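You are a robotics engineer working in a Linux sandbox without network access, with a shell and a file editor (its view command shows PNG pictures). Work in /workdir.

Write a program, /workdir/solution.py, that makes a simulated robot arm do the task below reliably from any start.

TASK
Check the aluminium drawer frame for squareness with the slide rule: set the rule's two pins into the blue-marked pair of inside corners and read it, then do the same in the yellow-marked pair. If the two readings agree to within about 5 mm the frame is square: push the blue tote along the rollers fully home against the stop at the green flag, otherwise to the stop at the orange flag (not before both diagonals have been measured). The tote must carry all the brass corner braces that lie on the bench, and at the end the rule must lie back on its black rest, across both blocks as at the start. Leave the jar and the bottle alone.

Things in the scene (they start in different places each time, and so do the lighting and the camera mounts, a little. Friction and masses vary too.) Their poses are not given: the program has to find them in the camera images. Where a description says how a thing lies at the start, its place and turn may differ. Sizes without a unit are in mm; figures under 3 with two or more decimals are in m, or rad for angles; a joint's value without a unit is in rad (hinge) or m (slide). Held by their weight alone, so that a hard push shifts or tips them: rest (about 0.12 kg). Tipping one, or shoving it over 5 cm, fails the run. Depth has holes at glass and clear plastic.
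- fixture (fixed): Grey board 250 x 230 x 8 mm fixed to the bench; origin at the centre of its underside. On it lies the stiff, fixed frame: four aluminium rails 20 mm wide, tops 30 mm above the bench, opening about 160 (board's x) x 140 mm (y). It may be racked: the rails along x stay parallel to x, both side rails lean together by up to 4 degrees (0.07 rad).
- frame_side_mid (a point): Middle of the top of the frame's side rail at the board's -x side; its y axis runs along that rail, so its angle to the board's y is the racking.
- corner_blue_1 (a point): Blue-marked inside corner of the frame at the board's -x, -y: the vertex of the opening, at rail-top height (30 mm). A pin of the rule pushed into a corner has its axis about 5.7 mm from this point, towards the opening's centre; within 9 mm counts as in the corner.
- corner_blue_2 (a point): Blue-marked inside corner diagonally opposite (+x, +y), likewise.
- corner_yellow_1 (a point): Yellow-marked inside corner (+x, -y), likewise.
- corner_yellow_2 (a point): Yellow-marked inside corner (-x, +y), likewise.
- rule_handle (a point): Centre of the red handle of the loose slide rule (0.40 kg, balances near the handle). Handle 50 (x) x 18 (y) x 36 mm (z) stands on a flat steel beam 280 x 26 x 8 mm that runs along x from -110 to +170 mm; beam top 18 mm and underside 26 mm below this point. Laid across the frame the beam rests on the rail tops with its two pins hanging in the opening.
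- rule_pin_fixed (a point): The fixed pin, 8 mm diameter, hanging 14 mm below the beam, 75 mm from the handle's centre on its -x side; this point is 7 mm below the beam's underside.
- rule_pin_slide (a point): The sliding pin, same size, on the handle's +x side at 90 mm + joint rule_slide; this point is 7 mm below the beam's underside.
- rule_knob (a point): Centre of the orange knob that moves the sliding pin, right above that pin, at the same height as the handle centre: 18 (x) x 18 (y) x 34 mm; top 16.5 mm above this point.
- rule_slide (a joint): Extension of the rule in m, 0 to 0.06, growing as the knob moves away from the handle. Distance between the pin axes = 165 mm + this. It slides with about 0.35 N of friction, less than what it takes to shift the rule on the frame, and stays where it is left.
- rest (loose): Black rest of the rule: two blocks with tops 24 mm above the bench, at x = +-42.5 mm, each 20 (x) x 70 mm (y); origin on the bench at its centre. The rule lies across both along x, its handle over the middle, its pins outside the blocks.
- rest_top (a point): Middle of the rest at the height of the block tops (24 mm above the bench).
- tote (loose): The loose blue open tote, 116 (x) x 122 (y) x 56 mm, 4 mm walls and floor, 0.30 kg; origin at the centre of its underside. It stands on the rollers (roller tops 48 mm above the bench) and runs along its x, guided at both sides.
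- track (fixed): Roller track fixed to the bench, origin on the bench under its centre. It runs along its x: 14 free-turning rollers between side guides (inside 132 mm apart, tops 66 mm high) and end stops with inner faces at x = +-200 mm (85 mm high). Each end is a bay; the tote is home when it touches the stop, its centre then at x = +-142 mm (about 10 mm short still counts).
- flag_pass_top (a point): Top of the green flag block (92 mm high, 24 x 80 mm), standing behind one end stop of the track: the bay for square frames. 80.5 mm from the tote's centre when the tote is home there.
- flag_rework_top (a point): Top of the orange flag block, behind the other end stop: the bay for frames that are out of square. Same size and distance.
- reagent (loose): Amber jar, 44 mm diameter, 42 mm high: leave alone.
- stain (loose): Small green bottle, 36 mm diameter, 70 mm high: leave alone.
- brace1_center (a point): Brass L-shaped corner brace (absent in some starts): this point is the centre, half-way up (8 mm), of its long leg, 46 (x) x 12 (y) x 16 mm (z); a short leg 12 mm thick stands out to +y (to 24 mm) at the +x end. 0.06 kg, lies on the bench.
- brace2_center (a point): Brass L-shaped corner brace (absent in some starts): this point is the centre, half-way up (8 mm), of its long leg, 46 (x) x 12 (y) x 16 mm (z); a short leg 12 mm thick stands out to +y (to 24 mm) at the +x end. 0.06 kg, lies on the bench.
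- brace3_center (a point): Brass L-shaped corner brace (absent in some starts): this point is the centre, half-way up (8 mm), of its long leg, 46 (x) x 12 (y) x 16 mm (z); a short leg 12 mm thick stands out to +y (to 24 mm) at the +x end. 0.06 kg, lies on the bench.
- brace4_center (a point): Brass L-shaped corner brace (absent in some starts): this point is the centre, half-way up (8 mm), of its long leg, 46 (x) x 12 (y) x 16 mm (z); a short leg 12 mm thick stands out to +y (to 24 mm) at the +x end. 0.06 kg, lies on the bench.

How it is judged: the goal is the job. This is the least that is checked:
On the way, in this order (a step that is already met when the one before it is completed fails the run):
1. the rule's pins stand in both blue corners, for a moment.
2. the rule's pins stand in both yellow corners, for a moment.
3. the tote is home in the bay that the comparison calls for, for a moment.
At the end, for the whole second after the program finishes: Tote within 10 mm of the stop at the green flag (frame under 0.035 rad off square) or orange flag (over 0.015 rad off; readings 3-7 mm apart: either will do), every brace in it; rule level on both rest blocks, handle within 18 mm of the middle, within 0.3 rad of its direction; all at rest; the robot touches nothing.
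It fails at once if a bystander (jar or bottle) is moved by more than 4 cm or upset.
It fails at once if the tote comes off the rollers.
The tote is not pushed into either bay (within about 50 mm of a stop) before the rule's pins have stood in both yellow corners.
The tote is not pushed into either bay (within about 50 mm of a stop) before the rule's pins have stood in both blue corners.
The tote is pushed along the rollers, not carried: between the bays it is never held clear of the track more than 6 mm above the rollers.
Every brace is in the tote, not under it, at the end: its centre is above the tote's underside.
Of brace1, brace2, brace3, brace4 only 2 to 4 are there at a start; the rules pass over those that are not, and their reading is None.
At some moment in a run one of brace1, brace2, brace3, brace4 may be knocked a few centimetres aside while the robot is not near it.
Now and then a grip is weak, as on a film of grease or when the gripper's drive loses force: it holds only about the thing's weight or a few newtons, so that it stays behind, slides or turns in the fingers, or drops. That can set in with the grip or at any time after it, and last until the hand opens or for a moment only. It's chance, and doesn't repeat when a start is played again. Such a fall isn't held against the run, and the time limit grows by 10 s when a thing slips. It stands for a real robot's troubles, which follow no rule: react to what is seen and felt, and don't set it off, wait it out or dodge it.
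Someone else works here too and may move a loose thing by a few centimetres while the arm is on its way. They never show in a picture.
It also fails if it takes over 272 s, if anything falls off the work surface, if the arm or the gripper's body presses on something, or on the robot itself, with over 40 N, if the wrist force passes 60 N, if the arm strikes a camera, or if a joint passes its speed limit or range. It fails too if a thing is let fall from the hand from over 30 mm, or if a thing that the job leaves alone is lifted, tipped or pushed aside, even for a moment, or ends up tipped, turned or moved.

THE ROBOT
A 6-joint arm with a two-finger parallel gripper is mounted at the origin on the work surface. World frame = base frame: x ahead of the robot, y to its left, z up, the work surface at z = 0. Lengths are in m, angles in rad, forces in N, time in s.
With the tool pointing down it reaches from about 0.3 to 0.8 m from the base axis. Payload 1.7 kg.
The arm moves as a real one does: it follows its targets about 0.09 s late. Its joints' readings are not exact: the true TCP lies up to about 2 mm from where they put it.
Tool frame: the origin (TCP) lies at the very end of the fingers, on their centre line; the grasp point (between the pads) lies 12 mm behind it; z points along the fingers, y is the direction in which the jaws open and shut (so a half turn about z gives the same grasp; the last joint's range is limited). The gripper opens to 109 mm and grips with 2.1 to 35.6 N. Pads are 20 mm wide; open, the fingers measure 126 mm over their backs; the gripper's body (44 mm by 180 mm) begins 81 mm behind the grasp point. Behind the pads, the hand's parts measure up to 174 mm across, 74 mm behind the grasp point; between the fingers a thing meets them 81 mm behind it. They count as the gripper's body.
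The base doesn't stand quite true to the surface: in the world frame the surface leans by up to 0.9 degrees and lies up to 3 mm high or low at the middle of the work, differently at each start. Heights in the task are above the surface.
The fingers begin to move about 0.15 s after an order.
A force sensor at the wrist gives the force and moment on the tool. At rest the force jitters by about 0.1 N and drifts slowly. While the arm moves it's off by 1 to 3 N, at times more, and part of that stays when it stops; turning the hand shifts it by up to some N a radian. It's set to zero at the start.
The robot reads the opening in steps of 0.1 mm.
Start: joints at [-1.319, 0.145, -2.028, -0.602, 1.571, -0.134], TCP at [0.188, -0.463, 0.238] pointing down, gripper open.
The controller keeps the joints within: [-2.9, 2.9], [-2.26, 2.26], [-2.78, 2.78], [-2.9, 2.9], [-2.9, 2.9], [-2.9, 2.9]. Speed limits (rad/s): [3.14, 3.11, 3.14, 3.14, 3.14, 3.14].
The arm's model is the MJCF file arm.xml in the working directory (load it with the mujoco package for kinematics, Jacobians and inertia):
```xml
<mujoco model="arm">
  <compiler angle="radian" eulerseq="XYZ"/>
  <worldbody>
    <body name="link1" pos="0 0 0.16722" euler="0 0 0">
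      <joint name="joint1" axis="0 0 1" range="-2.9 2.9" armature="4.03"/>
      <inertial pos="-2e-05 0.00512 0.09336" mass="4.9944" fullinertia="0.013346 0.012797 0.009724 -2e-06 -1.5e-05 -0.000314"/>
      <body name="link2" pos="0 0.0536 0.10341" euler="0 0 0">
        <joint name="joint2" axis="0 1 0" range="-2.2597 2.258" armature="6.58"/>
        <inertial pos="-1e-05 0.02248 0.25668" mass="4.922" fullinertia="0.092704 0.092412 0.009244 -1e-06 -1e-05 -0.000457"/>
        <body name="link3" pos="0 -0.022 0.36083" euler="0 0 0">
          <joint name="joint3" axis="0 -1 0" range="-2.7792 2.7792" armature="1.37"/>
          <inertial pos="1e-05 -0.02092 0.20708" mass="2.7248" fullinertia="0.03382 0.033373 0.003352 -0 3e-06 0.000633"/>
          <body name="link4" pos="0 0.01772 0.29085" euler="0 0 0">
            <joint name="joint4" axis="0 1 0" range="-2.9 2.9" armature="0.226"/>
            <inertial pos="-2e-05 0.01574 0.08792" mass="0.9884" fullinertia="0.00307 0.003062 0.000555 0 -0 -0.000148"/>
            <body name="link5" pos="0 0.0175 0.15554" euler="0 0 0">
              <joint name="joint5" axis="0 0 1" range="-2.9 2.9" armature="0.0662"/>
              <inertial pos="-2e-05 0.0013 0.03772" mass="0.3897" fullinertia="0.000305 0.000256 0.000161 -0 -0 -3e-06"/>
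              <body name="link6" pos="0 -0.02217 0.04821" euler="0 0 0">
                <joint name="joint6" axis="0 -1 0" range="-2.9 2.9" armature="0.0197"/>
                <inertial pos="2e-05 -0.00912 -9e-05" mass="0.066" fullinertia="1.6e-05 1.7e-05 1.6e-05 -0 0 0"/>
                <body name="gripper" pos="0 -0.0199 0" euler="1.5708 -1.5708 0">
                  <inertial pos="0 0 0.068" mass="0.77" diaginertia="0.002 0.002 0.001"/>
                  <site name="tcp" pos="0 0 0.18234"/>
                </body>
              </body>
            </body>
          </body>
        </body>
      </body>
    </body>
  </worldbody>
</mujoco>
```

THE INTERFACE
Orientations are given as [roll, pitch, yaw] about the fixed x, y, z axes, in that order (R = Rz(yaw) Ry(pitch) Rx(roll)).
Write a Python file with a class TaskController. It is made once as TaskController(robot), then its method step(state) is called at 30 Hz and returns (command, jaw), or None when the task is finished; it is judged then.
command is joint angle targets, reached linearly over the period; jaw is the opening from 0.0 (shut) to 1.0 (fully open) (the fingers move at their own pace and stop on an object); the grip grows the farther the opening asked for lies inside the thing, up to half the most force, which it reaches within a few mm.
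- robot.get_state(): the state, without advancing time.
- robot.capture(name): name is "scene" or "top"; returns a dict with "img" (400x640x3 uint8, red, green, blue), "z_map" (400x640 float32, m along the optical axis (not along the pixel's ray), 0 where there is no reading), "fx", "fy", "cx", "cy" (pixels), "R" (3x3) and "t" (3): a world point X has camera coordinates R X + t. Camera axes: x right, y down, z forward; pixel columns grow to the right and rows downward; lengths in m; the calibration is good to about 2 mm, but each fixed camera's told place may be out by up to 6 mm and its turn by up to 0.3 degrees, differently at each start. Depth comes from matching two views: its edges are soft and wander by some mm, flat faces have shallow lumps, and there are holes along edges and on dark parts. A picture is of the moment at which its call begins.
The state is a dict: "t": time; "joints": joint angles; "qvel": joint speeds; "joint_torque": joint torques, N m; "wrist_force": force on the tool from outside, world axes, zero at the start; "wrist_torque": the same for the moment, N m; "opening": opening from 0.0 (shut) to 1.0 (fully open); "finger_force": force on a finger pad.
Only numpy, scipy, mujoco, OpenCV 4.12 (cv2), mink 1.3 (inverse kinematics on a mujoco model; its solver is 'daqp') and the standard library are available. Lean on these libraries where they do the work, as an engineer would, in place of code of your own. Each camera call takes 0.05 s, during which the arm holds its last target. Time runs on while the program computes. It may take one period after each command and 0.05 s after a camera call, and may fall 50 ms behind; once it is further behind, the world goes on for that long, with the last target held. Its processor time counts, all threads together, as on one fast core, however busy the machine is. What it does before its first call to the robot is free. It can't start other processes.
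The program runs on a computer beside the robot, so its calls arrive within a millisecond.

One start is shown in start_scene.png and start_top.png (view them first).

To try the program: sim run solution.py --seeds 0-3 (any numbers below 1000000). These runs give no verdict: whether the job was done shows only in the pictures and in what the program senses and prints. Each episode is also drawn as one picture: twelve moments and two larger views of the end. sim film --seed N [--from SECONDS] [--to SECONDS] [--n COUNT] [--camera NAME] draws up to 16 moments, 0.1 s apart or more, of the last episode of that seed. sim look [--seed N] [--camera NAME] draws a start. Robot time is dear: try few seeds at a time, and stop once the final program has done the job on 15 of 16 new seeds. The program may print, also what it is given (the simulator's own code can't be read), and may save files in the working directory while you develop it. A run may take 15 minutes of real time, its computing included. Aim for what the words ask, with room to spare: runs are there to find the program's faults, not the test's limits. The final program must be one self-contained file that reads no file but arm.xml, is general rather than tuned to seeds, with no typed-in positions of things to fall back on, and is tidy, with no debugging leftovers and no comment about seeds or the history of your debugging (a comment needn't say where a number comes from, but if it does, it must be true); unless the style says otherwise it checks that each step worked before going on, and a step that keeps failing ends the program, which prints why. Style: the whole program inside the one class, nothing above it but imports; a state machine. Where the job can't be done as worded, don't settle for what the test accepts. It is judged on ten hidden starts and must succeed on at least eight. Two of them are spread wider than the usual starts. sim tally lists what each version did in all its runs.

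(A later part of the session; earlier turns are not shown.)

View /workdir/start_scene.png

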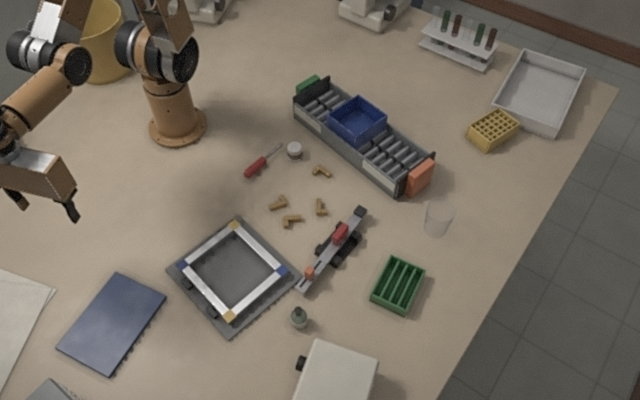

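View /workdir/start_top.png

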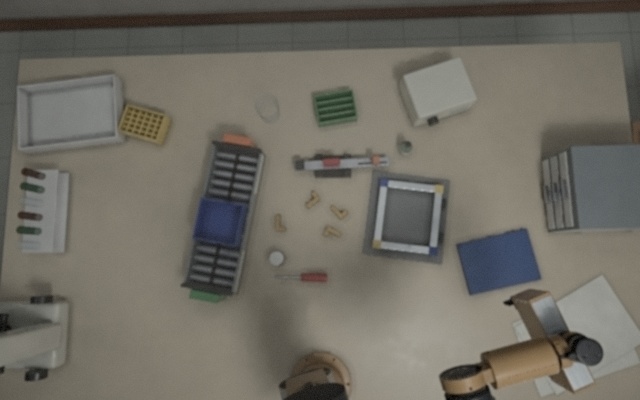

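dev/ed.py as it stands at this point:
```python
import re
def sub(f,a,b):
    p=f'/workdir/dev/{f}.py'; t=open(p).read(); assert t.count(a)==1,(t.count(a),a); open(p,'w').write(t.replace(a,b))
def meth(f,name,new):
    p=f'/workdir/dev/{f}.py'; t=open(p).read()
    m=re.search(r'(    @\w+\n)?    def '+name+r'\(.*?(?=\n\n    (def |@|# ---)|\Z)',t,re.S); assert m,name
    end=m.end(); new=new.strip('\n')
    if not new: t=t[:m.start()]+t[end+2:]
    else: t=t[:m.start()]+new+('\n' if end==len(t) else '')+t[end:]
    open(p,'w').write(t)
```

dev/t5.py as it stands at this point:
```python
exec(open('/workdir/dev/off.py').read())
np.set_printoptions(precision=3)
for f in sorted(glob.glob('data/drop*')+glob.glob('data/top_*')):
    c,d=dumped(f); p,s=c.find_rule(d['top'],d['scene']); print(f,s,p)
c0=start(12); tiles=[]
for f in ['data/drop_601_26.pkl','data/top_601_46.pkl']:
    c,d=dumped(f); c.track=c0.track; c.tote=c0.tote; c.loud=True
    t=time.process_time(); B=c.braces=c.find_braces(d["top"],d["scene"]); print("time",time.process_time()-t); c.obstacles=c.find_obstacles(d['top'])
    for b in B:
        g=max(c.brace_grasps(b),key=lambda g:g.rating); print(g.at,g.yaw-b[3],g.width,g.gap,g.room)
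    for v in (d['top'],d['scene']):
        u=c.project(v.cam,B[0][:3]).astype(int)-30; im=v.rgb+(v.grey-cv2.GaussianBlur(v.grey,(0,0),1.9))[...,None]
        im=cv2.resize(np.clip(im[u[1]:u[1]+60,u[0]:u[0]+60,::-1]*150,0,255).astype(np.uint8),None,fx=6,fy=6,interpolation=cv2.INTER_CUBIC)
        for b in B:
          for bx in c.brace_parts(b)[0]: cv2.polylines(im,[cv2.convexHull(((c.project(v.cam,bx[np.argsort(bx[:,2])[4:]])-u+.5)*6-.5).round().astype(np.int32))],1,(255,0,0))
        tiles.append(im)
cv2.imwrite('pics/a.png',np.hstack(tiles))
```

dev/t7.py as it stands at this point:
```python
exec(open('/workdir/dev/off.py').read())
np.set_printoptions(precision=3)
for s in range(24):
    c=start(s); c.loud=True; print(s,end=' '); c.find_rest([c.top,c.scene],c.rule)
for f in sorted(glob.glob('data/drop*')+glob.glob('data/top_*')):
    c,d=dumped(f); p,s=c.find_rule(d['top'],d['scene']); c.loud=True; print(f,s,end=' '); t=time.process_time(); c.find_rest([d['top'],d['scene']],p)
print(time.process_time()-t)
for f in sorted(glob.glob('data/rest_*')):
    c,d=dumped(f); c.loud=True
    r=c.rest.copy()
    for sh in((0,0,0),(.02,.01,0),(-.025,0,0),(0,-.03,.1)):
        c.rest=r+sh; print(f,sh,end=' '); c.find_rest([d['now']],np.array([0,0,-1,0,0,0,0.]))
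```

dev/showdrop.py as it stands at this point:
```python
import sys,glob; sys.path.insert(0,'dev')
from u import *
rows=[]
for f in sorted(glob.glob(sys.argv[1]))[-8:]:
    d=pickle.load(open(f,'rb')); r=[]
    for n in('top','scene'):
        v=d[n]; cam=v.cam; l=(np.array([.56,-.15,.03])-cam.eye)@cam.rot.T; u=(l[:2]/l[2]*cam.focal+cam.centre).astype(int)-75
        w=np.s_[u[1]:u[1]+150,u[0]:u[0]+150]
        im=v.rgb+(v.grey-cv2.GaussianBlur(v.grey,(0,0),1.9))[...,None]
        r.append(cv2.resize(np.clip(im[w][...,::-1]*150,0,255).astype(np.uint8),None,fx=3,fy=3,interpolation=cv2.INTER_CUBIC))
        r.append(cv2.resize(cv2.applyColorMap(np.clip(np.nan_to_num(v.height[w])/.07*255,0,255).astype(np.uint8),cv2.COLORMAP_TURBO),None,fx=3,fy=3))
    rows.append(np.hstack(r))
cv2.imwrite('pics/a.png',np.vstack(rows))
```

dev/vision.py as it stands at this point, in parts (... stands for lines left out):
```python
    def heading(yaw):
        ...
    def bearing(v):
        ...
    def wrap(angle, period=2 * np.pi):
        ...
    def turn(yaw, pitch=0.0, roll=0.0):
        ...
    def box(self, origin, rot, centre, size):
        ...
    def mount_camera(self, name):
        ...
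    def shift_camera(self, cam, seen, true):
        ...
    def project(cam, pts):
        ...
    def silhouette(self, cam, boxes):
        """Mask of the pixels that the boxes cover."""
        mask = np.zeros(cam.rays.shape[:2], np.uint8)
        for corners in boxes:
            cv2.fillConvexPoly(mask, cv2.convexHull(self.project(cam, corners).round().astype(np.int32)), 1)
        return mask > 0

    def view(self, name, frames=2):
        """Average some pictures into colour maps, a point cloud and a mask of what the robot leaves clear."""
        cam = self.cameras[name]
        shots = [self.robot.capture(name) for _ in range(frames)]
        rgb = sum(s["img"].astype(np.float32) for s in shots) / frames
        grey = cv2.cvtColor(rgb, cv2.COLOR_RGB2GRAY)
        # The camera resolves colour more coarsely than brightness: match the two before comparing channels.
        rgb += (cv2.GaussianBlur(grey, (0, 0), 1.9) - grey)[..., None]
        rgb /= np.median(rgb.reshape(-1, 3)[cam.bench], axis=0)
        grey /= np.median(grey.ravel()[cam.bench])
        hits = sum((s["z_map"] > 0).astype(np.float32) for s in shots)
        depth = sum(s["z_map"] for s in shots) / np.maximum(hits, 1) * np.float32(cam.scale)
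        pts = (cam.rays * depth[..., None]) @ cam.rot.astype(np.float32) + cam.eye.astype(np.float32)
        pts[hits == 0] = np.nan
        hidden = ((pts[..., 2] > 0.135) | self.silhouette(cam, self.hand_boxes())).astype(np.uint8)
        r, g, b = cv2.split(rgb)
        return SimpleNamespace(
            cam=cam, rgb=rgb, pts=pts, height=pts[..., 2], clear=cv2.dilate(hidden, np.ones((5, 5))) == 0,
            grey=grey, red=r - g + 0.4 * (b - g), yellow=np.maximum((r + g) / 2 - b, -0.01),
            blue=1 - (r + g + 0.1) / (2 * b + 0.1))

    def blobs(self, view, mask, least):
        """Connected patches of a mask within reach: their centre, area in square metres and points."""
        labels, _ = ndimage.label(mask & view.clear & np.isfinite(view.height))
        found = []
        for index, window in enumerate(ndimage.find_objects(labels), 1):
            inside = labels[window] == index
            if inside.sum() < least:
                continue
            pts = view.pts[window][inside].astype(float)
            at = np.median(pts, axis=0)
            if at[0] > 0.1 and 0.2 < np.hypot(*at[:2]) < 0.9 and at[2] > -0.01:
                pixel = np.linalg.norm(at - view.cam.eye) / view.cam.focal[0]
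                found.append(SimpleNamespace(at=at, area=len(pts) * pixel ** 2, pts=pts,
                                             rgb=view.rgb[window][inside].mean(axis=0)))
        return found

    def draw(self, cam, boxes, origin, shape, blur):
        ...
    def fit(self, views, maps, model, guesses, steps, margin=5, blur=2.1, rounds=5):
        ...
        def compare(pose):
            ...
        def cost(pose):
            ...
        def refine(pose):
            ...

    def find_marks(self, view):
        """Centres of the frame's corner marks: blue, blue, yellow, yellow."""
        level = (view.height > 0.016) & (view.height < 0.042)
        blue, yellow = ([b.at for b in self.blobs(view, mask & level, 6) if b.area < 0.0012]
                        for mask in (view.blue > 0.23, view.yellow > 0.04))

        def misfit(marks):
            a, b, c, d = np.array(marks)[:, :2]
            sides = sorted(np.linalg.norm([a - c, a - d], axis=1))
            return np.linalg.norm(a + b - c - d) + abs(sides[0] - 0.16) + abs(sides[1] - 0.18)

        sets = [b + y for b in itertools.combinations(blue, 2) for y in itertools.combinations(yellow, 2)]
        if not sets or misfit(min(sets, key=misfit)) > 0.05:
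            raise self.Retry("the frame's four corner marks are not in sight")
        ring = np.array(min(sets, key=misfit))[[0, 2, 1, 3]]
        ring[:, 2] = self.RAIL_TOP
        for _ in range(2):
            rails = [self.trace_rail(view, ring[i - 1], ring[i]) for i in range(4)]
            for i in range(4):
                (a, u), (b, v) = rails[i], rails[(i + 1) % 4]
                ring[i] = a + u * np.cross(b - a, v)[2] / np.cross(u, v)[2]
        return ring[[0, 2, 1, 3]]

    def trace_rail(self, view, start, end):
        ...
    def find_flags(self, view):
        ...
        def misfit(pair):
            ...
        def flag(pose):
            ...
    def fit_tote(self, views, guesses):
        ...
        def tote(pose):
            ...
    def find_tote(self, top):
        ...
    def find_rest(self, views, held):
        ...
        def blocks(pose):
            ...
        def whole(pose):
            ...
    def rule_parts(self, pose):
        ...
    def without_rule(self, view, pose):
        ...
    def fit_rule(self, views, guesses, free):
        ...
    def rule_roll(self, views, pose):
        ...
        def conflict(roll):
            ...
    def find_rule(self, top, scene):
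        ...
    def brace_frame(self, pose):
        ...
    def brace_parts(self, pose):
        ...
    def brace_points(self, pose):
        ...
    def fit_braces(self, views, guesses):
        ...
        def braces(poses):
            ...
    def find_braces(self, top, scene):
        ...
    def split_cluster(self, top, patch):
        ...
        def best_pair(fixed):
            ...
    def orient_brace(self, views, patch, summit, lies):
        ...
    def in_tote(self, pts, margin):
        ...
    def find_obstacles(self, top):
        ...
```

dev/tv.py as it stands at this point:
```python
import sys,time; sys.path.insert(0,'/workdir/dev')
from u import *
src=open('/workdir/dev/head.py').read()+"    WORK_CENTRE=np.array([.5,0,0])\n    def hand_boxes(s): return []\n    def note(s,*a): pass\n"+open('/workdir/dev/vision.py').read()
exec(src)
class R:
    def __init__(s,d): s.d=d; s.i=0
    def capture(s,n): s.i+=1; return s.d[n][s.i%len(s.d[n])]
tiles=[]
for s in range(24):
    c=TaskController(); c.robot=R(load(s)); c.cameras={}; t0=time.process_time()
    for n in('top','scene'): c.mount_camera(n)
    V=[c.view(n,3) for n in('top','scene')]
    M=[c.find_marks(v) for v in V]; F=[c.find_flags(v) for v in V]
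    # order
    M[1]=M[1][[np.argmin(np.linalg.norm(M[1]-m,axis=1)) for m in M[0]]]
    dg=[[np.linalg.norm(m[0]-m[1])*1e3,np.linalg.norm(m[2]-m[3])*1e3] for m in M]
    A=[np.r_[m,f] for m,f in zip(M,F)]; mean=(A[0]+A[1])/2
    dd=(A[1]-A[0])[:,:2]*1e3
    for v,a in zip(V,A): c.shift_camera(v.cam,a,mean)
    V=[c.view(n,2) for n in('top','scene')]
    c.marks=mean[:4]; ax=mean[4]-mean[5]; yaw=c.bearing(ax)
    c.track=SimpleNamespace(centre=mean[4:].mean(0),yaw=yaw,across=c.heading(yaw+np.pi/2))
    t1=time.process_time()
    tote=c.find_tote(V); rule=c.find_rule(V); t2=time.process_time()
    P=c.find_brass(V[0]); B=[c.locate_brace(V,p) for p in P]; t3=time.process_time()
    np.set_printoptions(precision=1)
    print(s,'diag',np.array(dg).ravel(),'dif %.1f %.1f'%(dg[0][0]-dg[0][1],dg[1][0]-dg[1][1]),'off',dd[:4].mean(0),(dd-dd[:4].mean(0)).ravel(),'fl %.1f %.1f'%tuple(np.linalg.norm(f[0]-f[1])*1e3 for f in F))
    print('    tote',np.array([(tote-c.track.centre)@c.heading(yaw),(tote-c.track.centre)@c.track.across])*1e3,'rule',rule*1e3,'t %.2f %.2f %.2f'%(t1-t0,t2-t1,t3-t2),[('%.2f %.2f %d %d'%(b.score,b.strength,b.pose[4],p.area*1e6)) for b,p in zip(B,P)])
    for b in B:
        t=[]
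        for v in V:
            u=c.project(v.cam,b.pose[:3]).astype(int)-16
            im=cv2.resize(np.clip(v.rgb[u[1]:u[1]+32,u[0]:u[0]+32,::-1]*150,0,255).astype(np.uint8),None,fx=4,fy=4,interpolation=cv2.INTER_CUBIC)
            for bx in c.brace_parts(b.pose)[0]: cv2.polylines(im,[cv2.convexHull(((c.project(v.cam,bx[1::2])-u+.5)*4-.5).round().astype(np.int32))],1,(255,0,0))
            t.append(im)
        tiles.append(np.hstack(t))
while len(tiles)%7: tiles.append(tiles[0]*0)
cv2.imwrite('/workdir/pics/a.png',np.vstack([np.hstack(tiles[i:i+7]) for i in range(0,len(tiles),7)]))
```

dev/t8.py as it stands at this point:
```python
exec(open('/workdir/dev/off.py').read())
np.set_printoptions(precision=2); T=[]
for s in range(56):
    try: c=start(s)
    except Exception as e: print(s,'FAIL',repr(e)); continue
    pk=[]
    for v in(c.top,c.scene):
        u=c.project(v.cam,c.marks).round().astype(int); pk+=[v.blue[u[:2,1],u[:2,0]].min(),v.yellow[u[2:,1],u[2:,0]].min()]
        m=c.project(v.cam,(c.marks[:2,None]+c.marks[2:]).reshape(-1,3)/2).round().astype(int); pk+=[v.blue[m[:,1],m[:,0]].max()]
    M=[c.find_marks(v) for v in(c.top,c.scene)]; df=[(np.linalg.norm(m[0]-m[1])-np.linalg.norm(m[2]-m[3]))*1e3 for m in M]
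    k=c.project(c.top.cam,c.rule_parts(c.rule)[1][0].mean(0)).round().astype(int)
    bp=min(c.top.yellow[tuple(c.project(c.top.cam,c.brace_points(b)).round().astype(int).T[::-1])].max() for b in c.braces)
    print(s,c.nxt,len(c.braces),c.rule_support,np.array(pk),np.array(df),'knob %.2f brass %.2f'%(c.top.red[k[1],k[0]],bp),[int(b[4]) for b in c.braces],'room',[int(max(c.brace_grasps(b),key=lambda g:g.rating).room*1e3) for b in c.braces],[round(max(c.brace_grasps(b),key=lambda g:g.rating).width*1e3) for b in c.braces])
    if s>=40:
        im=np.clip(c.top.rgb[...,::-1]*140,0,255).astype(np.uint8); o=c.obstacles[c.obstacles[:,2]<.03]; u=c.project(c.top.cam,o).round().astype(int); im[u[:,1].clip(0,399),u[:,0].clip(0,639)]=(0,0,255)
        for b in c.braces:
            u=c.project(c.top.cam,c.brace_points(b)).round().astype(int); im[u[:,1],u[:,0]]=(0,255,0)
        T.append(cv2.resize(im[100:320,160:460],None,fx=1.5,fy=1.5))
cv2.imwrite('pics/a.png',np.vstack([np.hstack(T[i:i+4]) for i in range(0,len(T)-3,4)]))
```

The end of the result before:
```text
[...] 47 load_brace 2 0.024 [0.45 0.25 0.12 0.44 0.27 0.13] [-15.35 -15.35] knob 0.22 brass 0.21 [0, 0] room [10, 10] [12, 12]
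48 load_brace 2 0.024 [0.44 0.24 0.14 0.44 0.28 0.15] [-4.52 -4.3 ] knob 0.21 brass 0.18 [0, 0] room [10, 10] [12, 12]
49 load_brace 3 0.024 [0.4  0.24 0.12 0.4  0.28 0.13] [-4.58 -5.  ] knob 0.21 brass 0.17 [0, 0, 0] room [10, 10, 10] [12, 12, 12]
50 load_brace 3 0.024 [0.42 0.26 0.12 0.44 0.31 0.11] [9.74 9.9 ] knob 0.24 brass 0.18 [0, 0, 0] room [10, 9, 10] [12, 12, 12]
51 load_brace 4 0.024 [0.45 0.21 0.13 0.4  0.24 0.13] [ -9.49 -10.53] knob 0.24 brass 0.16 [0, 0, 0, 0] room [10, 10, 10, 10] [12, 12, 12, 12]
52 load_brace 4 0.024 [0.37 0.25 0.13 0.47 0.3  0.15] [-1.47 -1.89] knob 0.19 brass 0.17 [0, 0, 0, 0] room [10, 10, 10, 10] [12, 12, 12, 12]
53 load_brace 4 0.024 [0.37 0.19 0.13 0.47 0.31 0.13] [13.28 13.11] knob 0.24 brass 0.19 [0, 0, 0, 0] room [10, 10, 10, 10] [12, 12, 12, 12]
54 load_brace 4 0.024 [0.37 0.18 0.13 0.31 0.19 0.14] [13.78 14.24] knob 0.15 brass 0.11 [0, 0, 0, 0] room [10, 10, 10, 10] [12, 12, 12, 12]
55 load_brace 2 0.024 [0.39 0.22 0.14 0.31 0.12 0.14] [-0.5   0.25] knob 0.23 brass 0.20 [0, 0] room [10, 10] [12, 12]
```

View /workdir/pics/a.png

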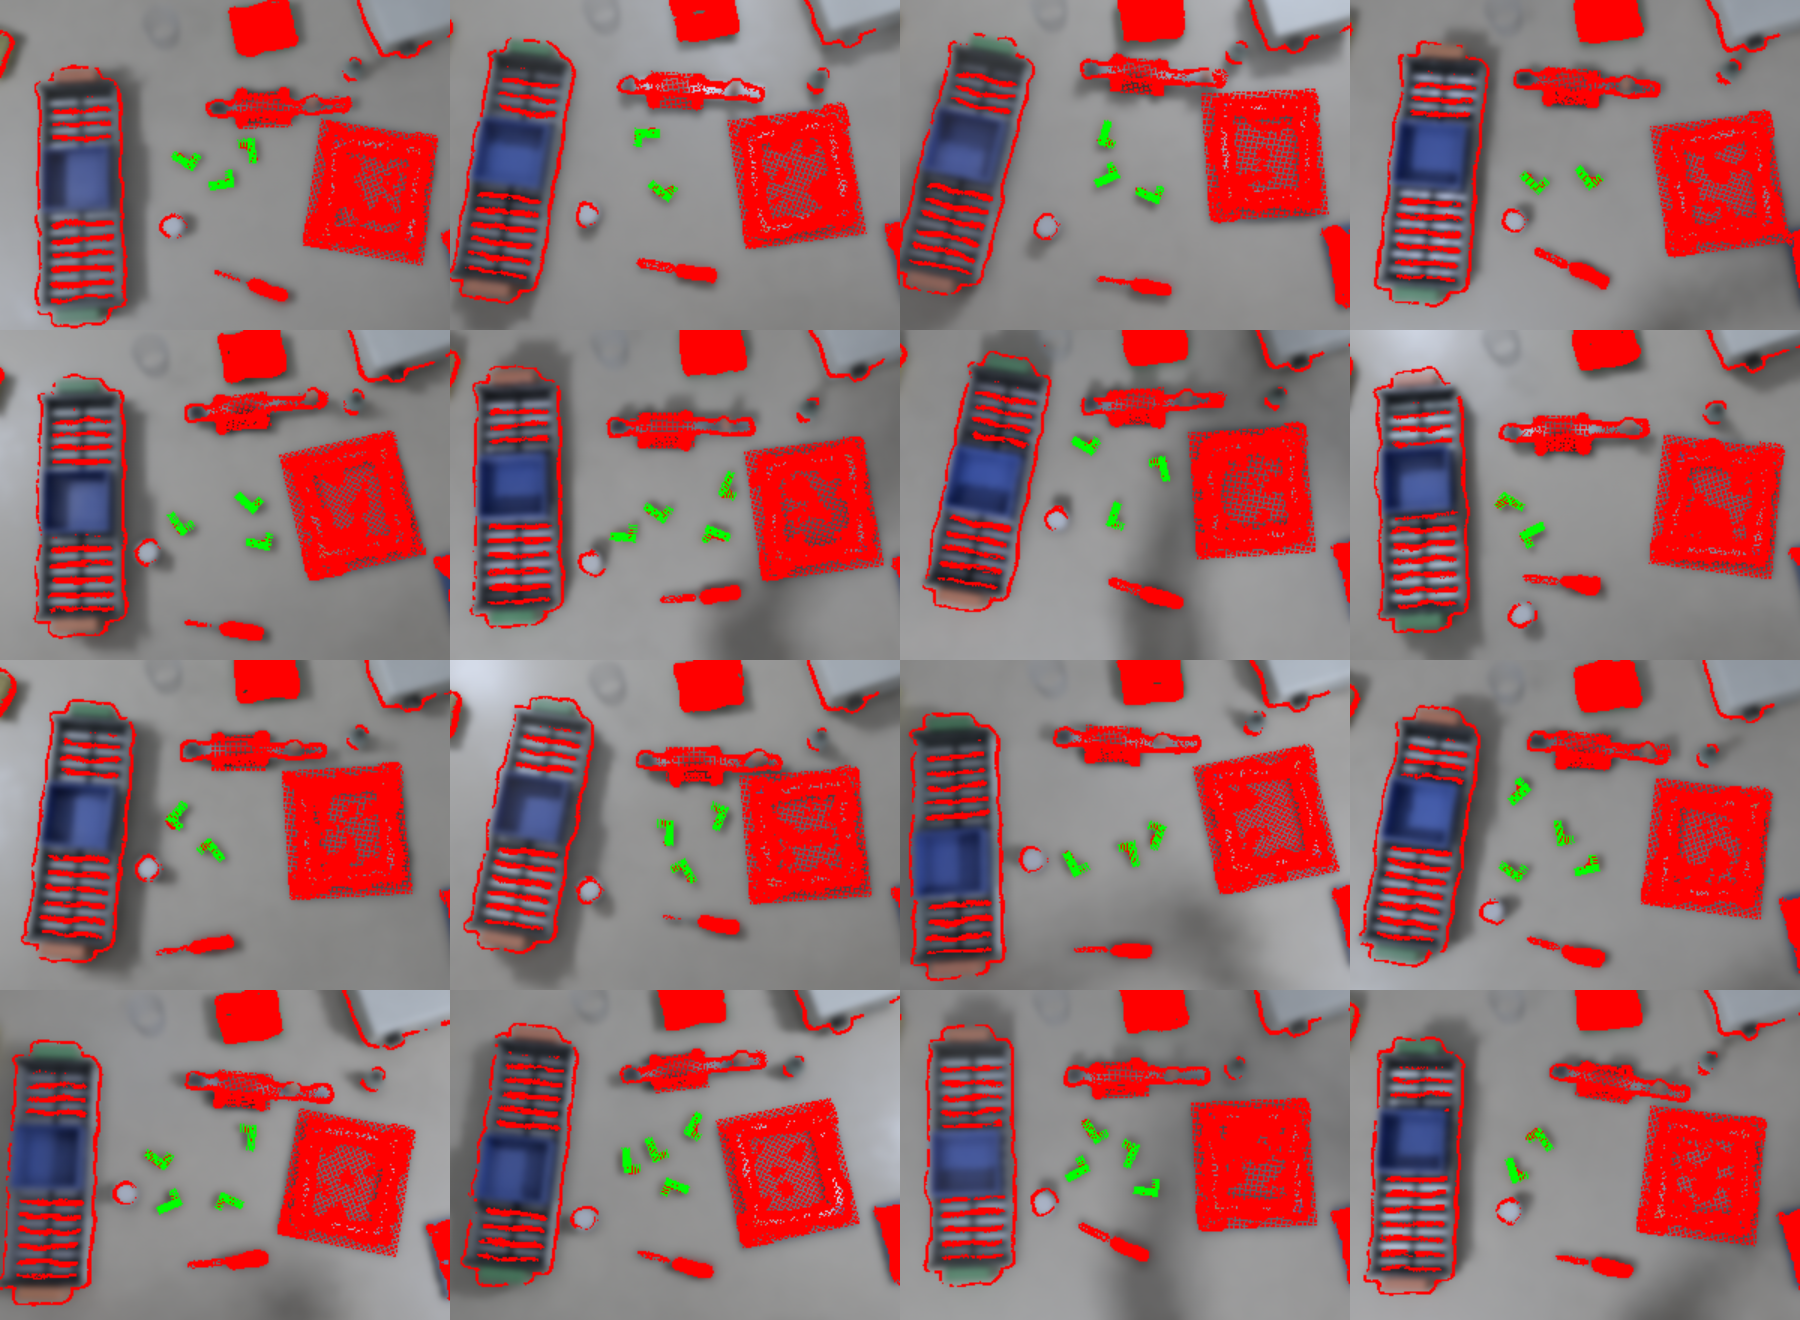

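```bash
cd /workdir; cat > dev/t9.py <<'E'
exec(open('/workdir/dev/off.py').read())
rows=[]
for s in (33,35,54):
    d=load(s); c=TaskController(R(d)); c.sensed=d['st']; r=[]
    for n in('top','scene'):
        c.mount_camera(n); v=c.view(n); u=c.project(v.cam,np.array([.52,-.1,0])).astype(int)-100; w=np.s_[u[1]:u[1]+200,u[0]:u[0]+200]
        r+=[cv2.resize(x,None,fx=2.3,fy=2.3) for x in(d[n][0]['img'][w][...,::-1],cv2.applyColorMap(np.clip((v.yellow[w]-np.maximum(v.blue[w]-.0,0)*(v.yellow[w]<0))*400+128,0,255).astype(np.uint8),cv2.COLORMAP_TURBO))]
    rows.append(np.hstack(r))
cv2.imwrite('pics/a.png',np.vstack(rows))
E
python dev/t9.py
```

View /workdir/pics/a.png

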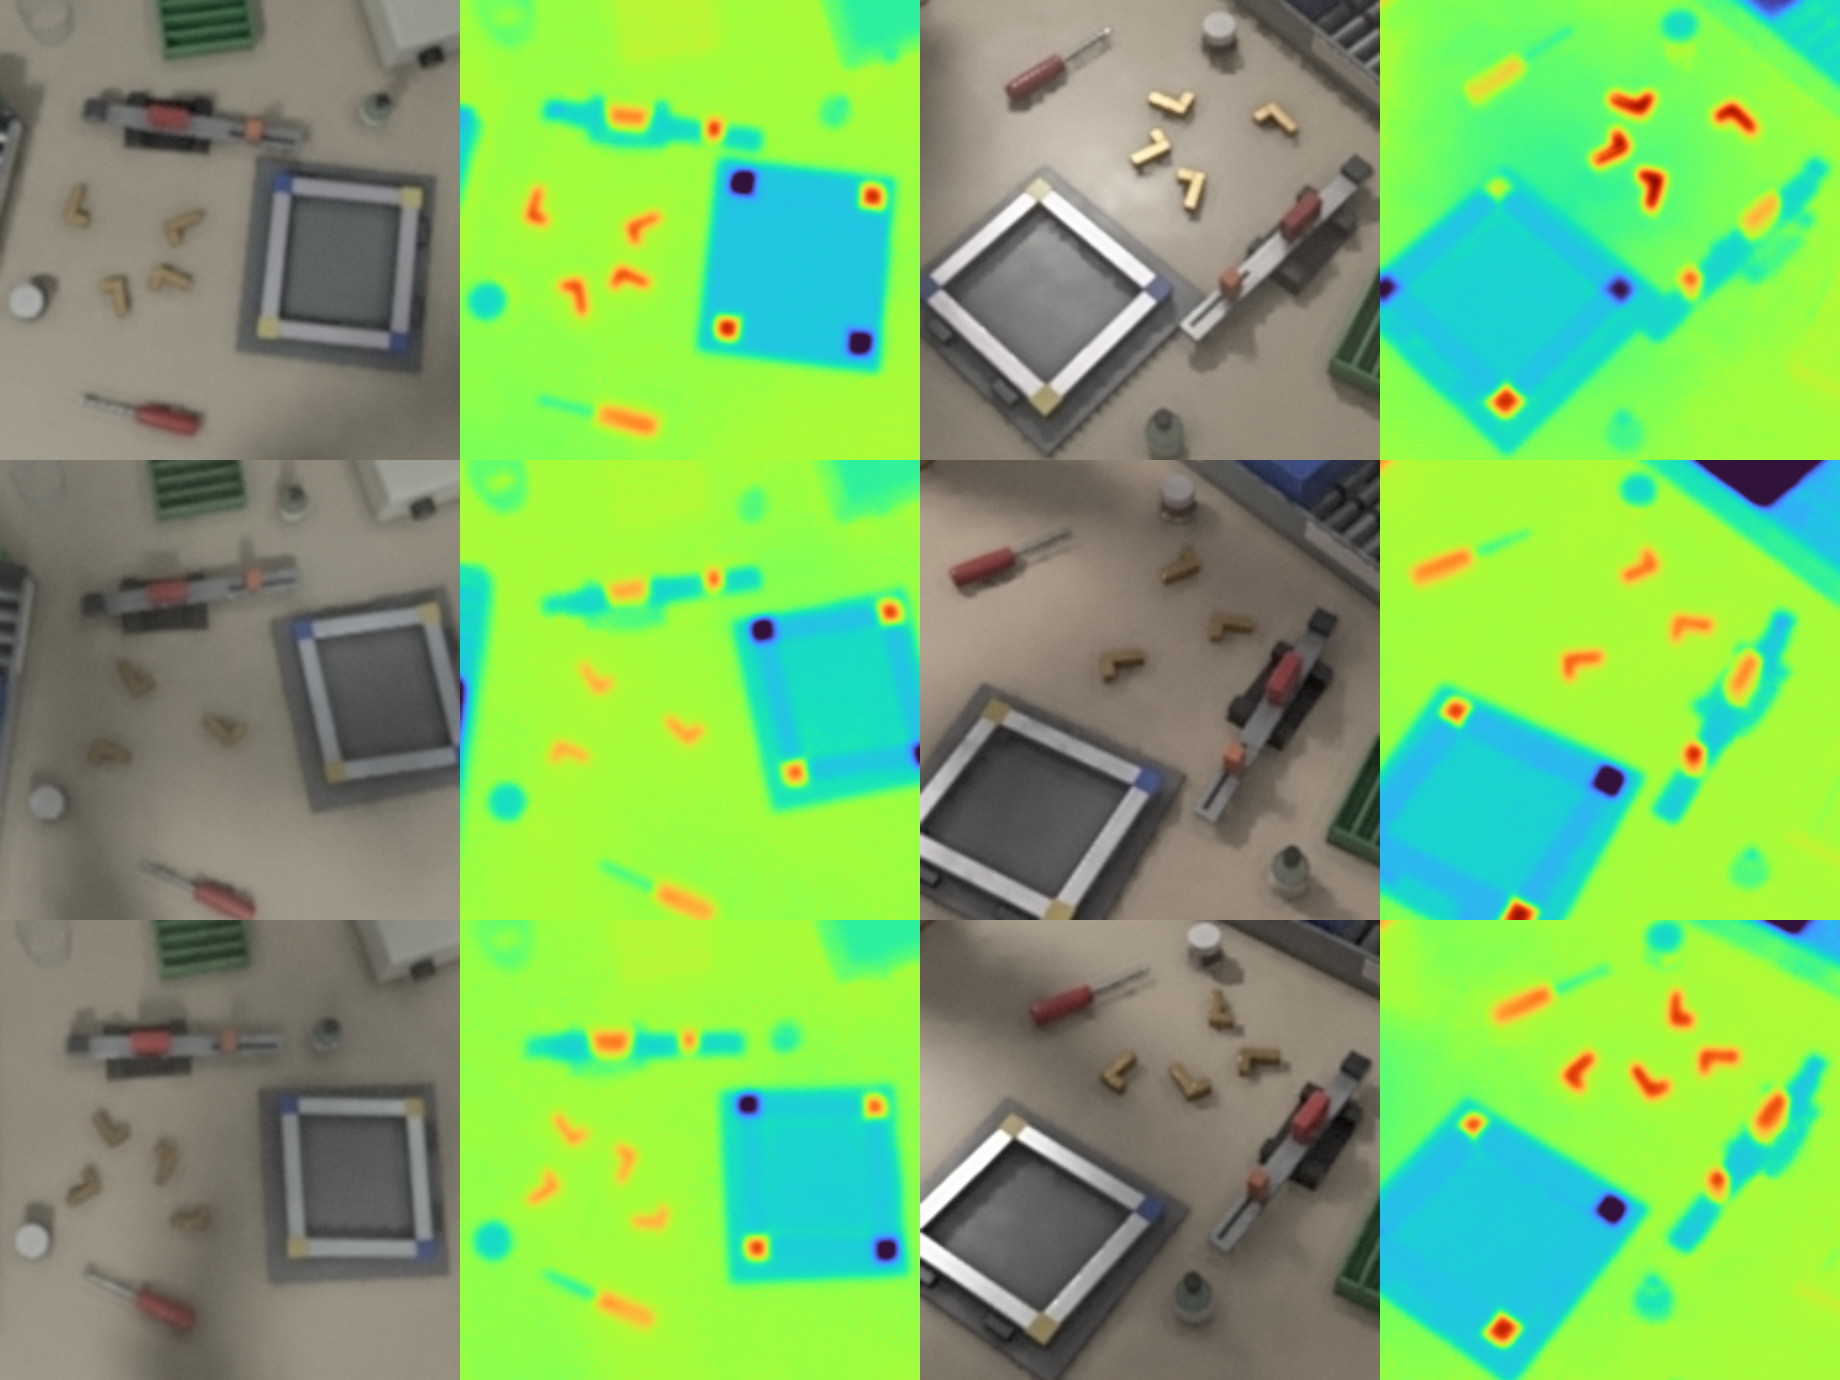

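```bash
cd /workdir; python - <<'E'
import sys; sys.path.insert(0,'dev')
from ed import *
meth('vision','view','''
    def view(self, name, frames=2):
        """Average some pictures into colour maps, a point cloud and a mask of what the robot leaves clear."""
        cam = self.cameras[name]
        shots = [self.robot.capture(name) for _ in range(frames)]
        hits = sum((s["z_map"] > 0).astype(np.float32) for s in shots)
        depth = sum(s["z_map"] for s in shots) / np.maximum(hits, 1) * np.float32(cam.scale)
        pts = (cam.rays * depth[..., None]) @ cam.rot.astype(np.float32) + cam.eye.astype(np.float32)
        pts[hits == 0] = np.nan
        hidden = ((pts[..., 2] > 0.135) | self.silhouette(cam, self.hand_boxes())).astype(np.uint8)
        rgb = sum(s["img"].astype(np.float32) for s in shots) / frames
        grey = cv2.cvtColor(rgb, cv2.COLOR_RGB2GRAY)
        # The camera resolves colour more coarsely than brightness: match the two before comparing channels.
        rgb += (cv2.GaussianBlur(grey, (0, 0), 1.9) - grey)[..., None]
        rgb /= self.bench_light(rgb, pts[..., 2], cam)
        r, g, b = cv2.split(rgb)
        return SimpleNamespace(
            cam=cam, pts=pts, height=pts[..., 2], clear=cv2.dilate(hidden, np.ones((5, 5))) == 0,
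            rgb=rgb, grey=grey, red=r - g + 0.4 * (b - g), yellow=np.maximum((r + g) / 2 - b, -0.01),
            blue=1 - (r + g + 0.1) / (2 * b + 0.1))

    @staticmethod
    def bench_light(rgb, height, cam):
        """The bare bench's colour around each pixel, to divide out tint and shade; glare is not counted as light."""
        usual = np.median(rgb.reshape(-1, 3)[cam.bench], axis=0)
        small = rgb[::4, ::4] / usual
        bare = (cv2.blur(np.nan_to_num(abs(height), nan=1.0), (9, 9))[::4, ::4] < 0.005) & (
            np.ptp(small, axis=2) < 0.12 * small.mean(axis=2))
        sums = cv2.GaussianBlur(np.dstack([small, np.ones_like(small[..., 0])]) * bare[..., None], (0, 0), 4)
        light = (sums[..., :3] + 0.01) / (sums[..., 3:] + 0.01)
        light /= np.maximum(light.mean(axis=2, keepdims=True), 1)
        return cv2.resize(light * usual, rgb.shape[1::-1])
''')
t=open('dev/vision.py').read()
a=t.index("        level = (view.height > 0.016)"); b=t.index("        def misfit(marks)")
t=t[:a]+'''        level = (view.height > 0.018) & (view.height < 0.042)
        contrast = view.blue - cv2.GaussianBlur(view.blue, (0, 0), 7)
        blue, yellow = ([pair for pair in itertools.combinations([b.at for b in self.blobs(view, mask & level, 6)], 2)
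                         if abs(np.linalg.norm(pair[0] - pair[1]) - 0.24) < 0.03]
                        for mask in (contrast > 0.06, contrast < -0.045))

'''+t[b:]
t=t.replace("sets = [b + y for b in itertools.combinations(blue, 2) for y in itertools.combinations(yellow, 2)]","sets = [b + y for b in blue for y in yellow]")
open('dev/vision.py','w').write(t)
E
sed -i 's/for s in range(56):/for s in range(56):\n    t0=time.process_time()/' dev/t8.py
sed -i "s/    print(s,c.nxt,len/    print(s,[int(b.area*1e6) for b in c.blobs(c.top,(c.top.yellow>.07)\&(c.top.red<.4*c.top.yellow+.03)\&(c.top.height<.125),20)],c.nxt,len/" dev/t8.py
python dev/t8.py | sed 's/load_brace//' | cut -c1-190; python dev/t5.py | cut -c1-130
```

```text
0 [632, 1243, 1318, 580]  2 0.024 [0.4  0.26 0.11 0.37 0.26 0.12] [-10.17 -11.22] knob 0.21 brass 0.19 [0, 0] room [10, 9] [12, 30]
1 [678, 1058, 1062, 984, 1053, 575]  4 0.024 [0.42 0.24 0.11 0.36 0.17 0.12] [5.9  5.85] knob 0.23 brass 0.17 [0, 0, 0, 0] room [10, 10, 10, 10] [12, 12, 12, 30]
2 [644, 1152, 1355, 1183, 632]  3 0.024 [0.46 0.26 0.13 0.48 0.31 0.13] [-3.4  -2.84] knob 0.19 brass 0.19 [0, 0, 0] room [10, 10, 10] [12, 12, 12]
3 [624, 1193, 1081, 1098, 588]  3 0.024 [0.43 0.25 0.12 0.44 0.28 0.13] [14.63 13.89] knob 0.22 brass 0.18 [0, 0, 0] room [10, 10, 10] [12, 12, 12]
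4 [540, 1128, 1116, 485]  2 0.024 [0.39 0.24 0.12 0.32 0.27 0.13] [-3.68 -2.89] knob 0.26 brass 0.17 [0, 0] room [10, 10] [12, 12]
5 [666, 1228, 1074, 1122, 610]  3 0.024 [0.45 0.26 0.13 0.37 0.27 0.13] [14.92 14.34] knob 0.26 brass 0.17 [0, 0, 0] room [10, 10, 10] [12, 12, 12]
6 [528, 871, 829, 522]  2 0.024 [0.36 0.22 0.11 0.26 0.27 0.12] [-16.36 -15.97] knob 0.18 brass 0.13 [0, 0] room [10, 10] [12, 12]
7 [632, 1282, 1196, 648]  2 0.024 [0.45 0.27 0.13 0.41 0.28 0.13] [6.72 6.98] knob 0.17 brass 0.19 [0, 0] room [10, 10] [12, 12]
8 [1167, 574, 1155, 556]  2 0.024 [0.41 0.25 0.12 0.41 0.27 0.13] [-11.11 -11.75] knob 0.22 brass 0.19 [0, 0] room [10, 10] [12, 12]
9 [637, 1012, 1051, 569]  2 0.024 [0.4  0.25 0.11 0.41 0.27 0.12] [-7.18 -7.73] knob 0.22 brass 0.16 [0, 0] room [10, 10] [12, 12]
10 [1159, 649, 1177, 1202, 548]  3 0.024 [0.38 0.24 0.13 0.31 0.15 0.13] [-0.69 -0.64] knob 0.25 brass 0.17 [0, 0, 0] room [10, 10, 10] [12, 12, 12]
11 [662, 1155, 1062, 1091, 655]  3 0.024 [0.44 0.25 0.12 0.43 0.26 0.12] [12.14 12.28] knob 0.27 brass 0.17 [0, 0, 0] room [10, 10, 10] [12, 12, 12]
12 [544, 1215, 1149, 1196, 704]  3 0.024 [0.4  0.25 0.12 0.48 0.3  0.13] [4.79 4.45] knob 0.19 brass 0.19 [0, 0, 0] room [10, 10, 10] [12, 12, 12]
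13 [1209, 1135, 579, 1156, 1329, 577]  4 0.024 [0.39 0.23 0.12 0.45 0.31 0.13] [13.56 14.52] knob 0.17 brass 0.17 [0, 0, 0, 0] room [10, 10, 10, 10] [12, 12, 12, 12]
14 [491, 1297, 1271, 1275, 1305, 698]  4 0.024 [0.39 0.23 0.14 0.44 0.28 0.13] [-5.33 -4.51] knob 0.21 brass 0.20 [0, 0, 0, 0] room [10, 10, 10, 10] [12, 12, 12, 12]
15 [1235, 1199, 488, 1235, 1148, 603]  4 0.024 [0.35 0.2  0.1  0.49 0.31 0.12] [-3.16 -2.93] knob 0.18 brass 0.19 [0, 0, 0, 0] room [10, 10, 10, 10] [12, 12, 12, 12]
16 [1253, 585, 1199, 1288, 1230, 649]  4 0.024 [0.35 0.27 0.12 0.49 0.32 0.13] [-4.14 -4.17] knob 0.23 brass 0.19 [0, 0, 0, 0] room [10, 10, 10, 10] [12, 12, 12, 12]
17 [653, 1043, 1065, 574]  2 0.024 [0.39 0.25 0.13 0.37 0.26 0.14] [9.43 9.12] knob 0.23 brass 0.17 [0, 0] room [10, 10] [12, 12]
18 [579, 1166, 1125, 571]  2 0.024 [0.5  0.25 0.13 0.44 0.27 0.13] [-16.65 -14.54] knob 0.21 brass 0.18 [0, 0] room [10, 9] [12, 12]
19 [1183, 502, 1044, 1125, 496]  3 0.024 [0.28 0.23 0.13 0.48 0.3  0.14] [6.89 6.13] knob 0.22 brass 0.17 [0, 0, 0] room [10, 10, 10] [12, 12, 12]
20 [628, 1191, 1137, 1142, 1096, 529]  4 0.024 [0.3  0.23 0.1  0.46 0.26 0.11] [4.03 3.24] knob 0.21 brass 0.18 [0, 0, 0, 0] room [10, 10, 10, 9] [12, 12, 12, 12]
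21 [661, 1174, 1266, 646]  2 0.024 [0.39 0.26 0.11 0.41 0.26 0.12] [-3.25 -3.62] knob 0.20 brass 0.19 [0, 0] room [10, 10] [12, 12]
22 [1519, 645, 1376, 1372, 1286, 635]  4 0.024 [0.47 0.27 0.14 0.42 0.24 0.14] [2.61 1.38] knob 0.19 brass 0.22 [0, 0, 0, 0] room [10, 10, 10, 10] [12, 12, 12, 12]
23 [467, 1158, 1144, 619]  2 0.024 [0.36 0.23 0.12 0.47 0.3  0.13] [-4.53 -5.11] knob 0.20 brass 0.18 [0, 0] room [10, 10] [12, 12]
24 [909, 582, 1162, 1029, 1269, 590]  4 0.024 [0.44 0.25 0.14 0.44 0.29 0.14] [-3.17 -1.26] knob 0.20 brass 0.15 [0, 0, 0, 0] room [10, 10, 10, 10] [12, 12, 12, 12]
25 [451, 1163, 1202, 1066, 1116, 603]  4 0.024 [0.34 0.2  0.11 0.44 0.3  0.13] [15.15 15.97] knob 0.20 brass 0.17 [0, 0, 0, 0] room [10, 10, 10, 10] [12, 12, 12, 12]
26 [603, 973, 978, 998, 987, 624]  4 0.024 [0.38 0.24 0.12 0.25 0.25 0.13] [-11.37 -10.77] knob 0.21 brass 0.15 [0, 0, 0, 0] room [10, 10, 10, 10] [12, 12, 12, 12]
27 [622, 1390, 1273, 1258, 1235, 631]  4 0.024 [0.41 0.27 0.13 0.49 0.32 0.14] [-14.17 -14.  ] knob 0.21 brass 0.20 [0, 0, 0, 0] room [10, 10, 10, 10] [12, 12, 12, 12]
28 [509, 1058, 1098, 1040, 1065, 664]  4 0.024 [0.4  0.25 0.13 0.44 0.3  0.13] [14.09 14.85] knob 0.21 brass 0.16 [0, 0, 0, 0] room [10, 10, 10, 10] [12, 12, 12, 12]
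29 [1374, 704, 1148, 1221, 1115, 626]  4 0.024 [0.44 0.27 0.12 0.47 0.32 0.13] [13.08 12.82] knob 0.23 brass 0.18 [0, 0, 0, 0] room [10, 10, 10, 10] [12, 12, 12, 12]
30 [532, 1079, 1188, 1014, 618]  3 0.024 [0.37 0.25 0.12 0.48 0.32 0.14] [-9.26 -9.85] knob 0.20 brass 0.17 [0, 0, 0] room [10, 10, 10] [12, 12, 12]
31 [678, 1154, 1127, 1017, 1094, 567]  4 0.024 [0.45 0.24 0.13 0.39 0.2  0.12] [-7.46 -5.38] knob 0.24 brass 0.17 [0, 0, 0, 0] room [10, 10, 10, 10] [12, 12, 12, 12]
32 [709, 1175, 1152, 609]  2 0.024 [0.45 0.29 0.13 0.41 0.3  0.14] [-6.06 -5.99] knob 0.21 brass 0.19 [0, 0] room [10, 10] [12, 12]
33 [1161, 653, 1093, 1145, 1185, 592]  4 0.024 [0.42 0.25 0.13 0.28 0.11 0.12] [-2.99 -2.52] knob 0.25 brass 0.18 [0, 0, 0, 0] room [10, 10, 10, 10] [12, 12, 12, 12]
34 [1128, 1057, 468, 989, 1046, 637]  4 0.024 [0.37 0.2  0.12 0.43 0.29 0.13] [0.58 0.08] knob 0.16 brass 0.15 [0, 0, 0, 0] room [10, 10, 10, 10] [12, 12, 12, 12]
35 [555, 877, 865, 888, 453]  3 0.024 [0.39 0.19 0.14 0.32 0.22 0.15] [13.2  13.26] knob 0.23 brass 0.14 [0, 0, 0] room [10, 10, 10] [12, 12, 12]
36 [1214, 531, 1140, 656]  2 0.024 [0.39 0.25 0.14 0.49 0.32 0.15] [-5.69 -5.65] knob 0.16 brass 0.18 [0, 0] room [10, 10] [12, 12]
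37 [645, 859, 847, 587]  2 0.024 [0.45 0.26 0.13 0.36 0.26 0.13] [5.61 5.89] knob 0.21 brass 0.14 [0, 0] room [10, 10] [12, 12]
38 [526, 1110, 1025, 755]  2 0.024 [0.38 0.23 0.12 0.49 0.32 0.13] [-15.18 -14.18] knob 0.17 brass 0.17 [0, 0] room [10, 10] [12, 12]
39 [401, 1355, 1346, 616]  2 0.024 [0.37 0.2  0.13 0.43 0.26 0.13] [-2.61 -2.34] knob 0.21 brass 0.22 [0, 0] room [10, 10] [12, 12]
40 [1002, 639, 1081, 1030, 524]  3 0.024 [0.39 0.24 0.13 0.43 0.3  0.14] [-6.86 -6.28] knob 0.22 brass 0.16 [0, 0, 0] room [10, 10, 10] [12, 12, 12]
41 [577, 1117, 1073, 583]  2 0.024 [0.39 0.23 0.12 0.47 0.3  0.14] [-11.44 -12.05] knob 0.17 brass 0.17 [0, 0] room [10, 10] [12, 12]
42 [516, 1086, 1059, 993, 637]  3 0.024 [0.36 0.24 0.1  0.51 0.33 0.12] [12.43 13.35] knob 0.19 brass 0.15 [0, 0, 0] room [10, 10, 10] [12, 12, 12]
43 [633, 1085, 1131, 542]  2 0.024 [0.43 0.26 0.13 0.27 0.16 0.12] [-2.97 -3.16] knob 0.21 brass 0.18 [0, 0] room [10, 10] [12, 12]
44 [641, 1002, 1133, 974, 660]  3 0.024 [0.44 0.27 0.13 0.42 0.29 0.13] [11.55 12.07] knob 0.21 brass 0.16 [0, 0, 0] room [10, 10, 10] [12, 12, 12]
45 [573, 1162, 1152, 1198, 1271, 493]  4 0.024 [0.42 0.22 0.12 0.38 0.13 0.12] [-1.26 -1.22] knob 0.26 brass 0.18 [0, 0, 0, 0] room [10, 10, 10, 10] [12, 12, 12, 12]
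46 [569, 1192, 1151, 1177, 655]  3 0.024 [0.42 0.26 0.12 0.32 0.24 0.11] [-15.7 -15. ] knob 0.24 brass 0.18 [0, 0, 0] room [10, 10, 10] [12, 12, 12]
47 [619, 1334, 1300, 597]  2 0.024 [0.44 0.26 0.12 0.43 0.27 0.12] [-15.54 -15.51] knob 0.24 brass 0.21 [0, 0] room [10, 10] [12, 12]
48 [607, 1240, 1041, 608]  2 0.024 [0.44 0.27 0.14 0.43 0.27 0.14] [-4.17 -4.19] knob 0.22 brass 0.18 [0, 0] room [10, 10] [12, 12]
49 [589, 1067, 1045, 1019, 643]  3 0.024 [0.4  0.27 0.12 0.4  0.29 0.12] [-4.32 -5.12] knob 0.20 brass 0.16 [0, 0, 0] room [10, 10, 10] [12, 12, 12]
50 [643, 1161, 1113, 1129, 622]  3 0.024 [0.41 0.27 0.11 0.44 0.33 0.11] [ 9.77 10.16] knob 0.24 brass 0.17 [0, 0, 0] room [10, 10, 10] [12, 12, 12]
51 [1079, 643, 1044, 1102, 1154, 522]  4 0.024 [0.44 0.22 0.13 0.39 0.24 0.12] [-10.11 -10.42] knob 0.26 brass 0.16 [0, 0, 0, 0] room [10, 10, 10, 10] [12, 12, 12, 12]
52 [1149, 539, 1158, 1065, 1080, 678]  4 0.024 [0.35 0.26 0.13 0.47 0.32 0.14] [-1.5  -1.79] knob 0.19 brass 0.17 [0, 0, 0, 0] room [10, 10, 10, 10] [12, 12, 12, 12]
53 [1264, 457, 1156, 1184, 1183, 568]  4 0.024 [0.36 0.23 0.12 0.46 0.32 0.13] [12.86 13.17] knob 0.24 brass 0.18 [0, 0, 0, 0] room [10, 10, 10, 10] [12, 12, 12, 12]
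54 [502, 795, 753, 815, 780, 563]  4 0.024 [0.36 0.22 0.12 0.29 0.21 0.13] [13.9 14.4] knob 0.18 brass 0.12 [0, 0, 0, 0] room [10, 10, 10, 10] [12, 12, 12, 12]
55 [674, 1279, 1271, 498]  2 0.024 [0.39 0.24 0.13 0.29 0.17 0.14] [-0.39  0.14] knob 0.24 brass 0.19 [0, 0] room [10, 10] [12, 12]
data/drop_549_25.pkl None [ 0.605 -0.129  0.052 -1.85  -0.028  0.     0.007]
data/drop_571_26.pkl None [ 0.561 -0.119  0.047 -2.41  -0.107  0.     0.004]
data/drop_601_26.pkl None [ 0.622 -0.076  0.058 -1.925 -0.116  0.     0.009]
data/drop_613_25.pkl None [ 0.576 -0.138  0.048 -2.248 -0.123  0.     0.002]
data/top_549_29.pkl None [ 0.554  0.015  0.019 -2.169 -0.045  1.396  0.009]
data/top_549_47.pkl 0.03 [ 0.485 -0.241  0.056 -2.287  0.     0.     0.009]
data/top_549_57.pkl 0.03 [ 0.483 -0.241  0.056 -2.304  0.     0.     0.009]
data/top_601_30.pkl None [ 0.508 -0.183  0.06  -1.793 -0.085  0.     0.013]
data/top_601_46.pkl 0.03 [ 0.514 -0.2    0.056 -2.572  0.     0.     0.012]
data/top_613_30.pkl None [ 0.513  0.032  0.016 -1.893 -0.008  1.571  0.001]
data/top_613_45.pkl None [ 0.517 -0.249  0.064 -2.589  0.077  0.     0.002]
data/top_613_58.pkl 0.03 [ 0.525 -0.262  0.056 -2.597  0.     0.     0.002]
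brace [0.538 0.016 0.    1.645 0.    0.566 0.029 0.    0.438 0.   ] 0.9825992410574896 0.22121671964901546 0.0026057075009188425 0
brace [0.449 0.084 0.    1.713 0.   ] 0.9877903746666626 0.21964210768337575 0.0012568312751661326 0.012999939918518066
time 2.106233576000001
[0.517 0.032 0.004] 1.5707963267948963 0.012000000000000007 0.034 0.01
[0.565 0.038 0.004] 0.0 0.030000000000000027 0.052000000000000025 0.009792533923049644
[0.45  0.079 0.004] 0.0 0.012000000000000052 0.03400000000000005 0.01
brace [0.538 0.016 0.    1.648 0.    0.566 0.029 0.    0.44  0.   ] 0.9826089288524066 0.2219258919546306 0.002555859807095166 0.0
brace [0.449 0.084 0.    1.707 0.   ] 0.9880592108076749 0.2206929547916394 0.0012467665361999614 0.014098465442657474
time 1.7421491420000006
[0.516 0.032 0.004] 1.5707963267948966 0.011999999999999997 0.033999999999999996 0.01
[0.565 0.038 0.004] 0.0 0.030000000000000006 0.052000000000000005 0.00995293689645029
[0.45  0.079 0.004] 0.0 0.012000000000000042 0.034000000000000044 0.01
```

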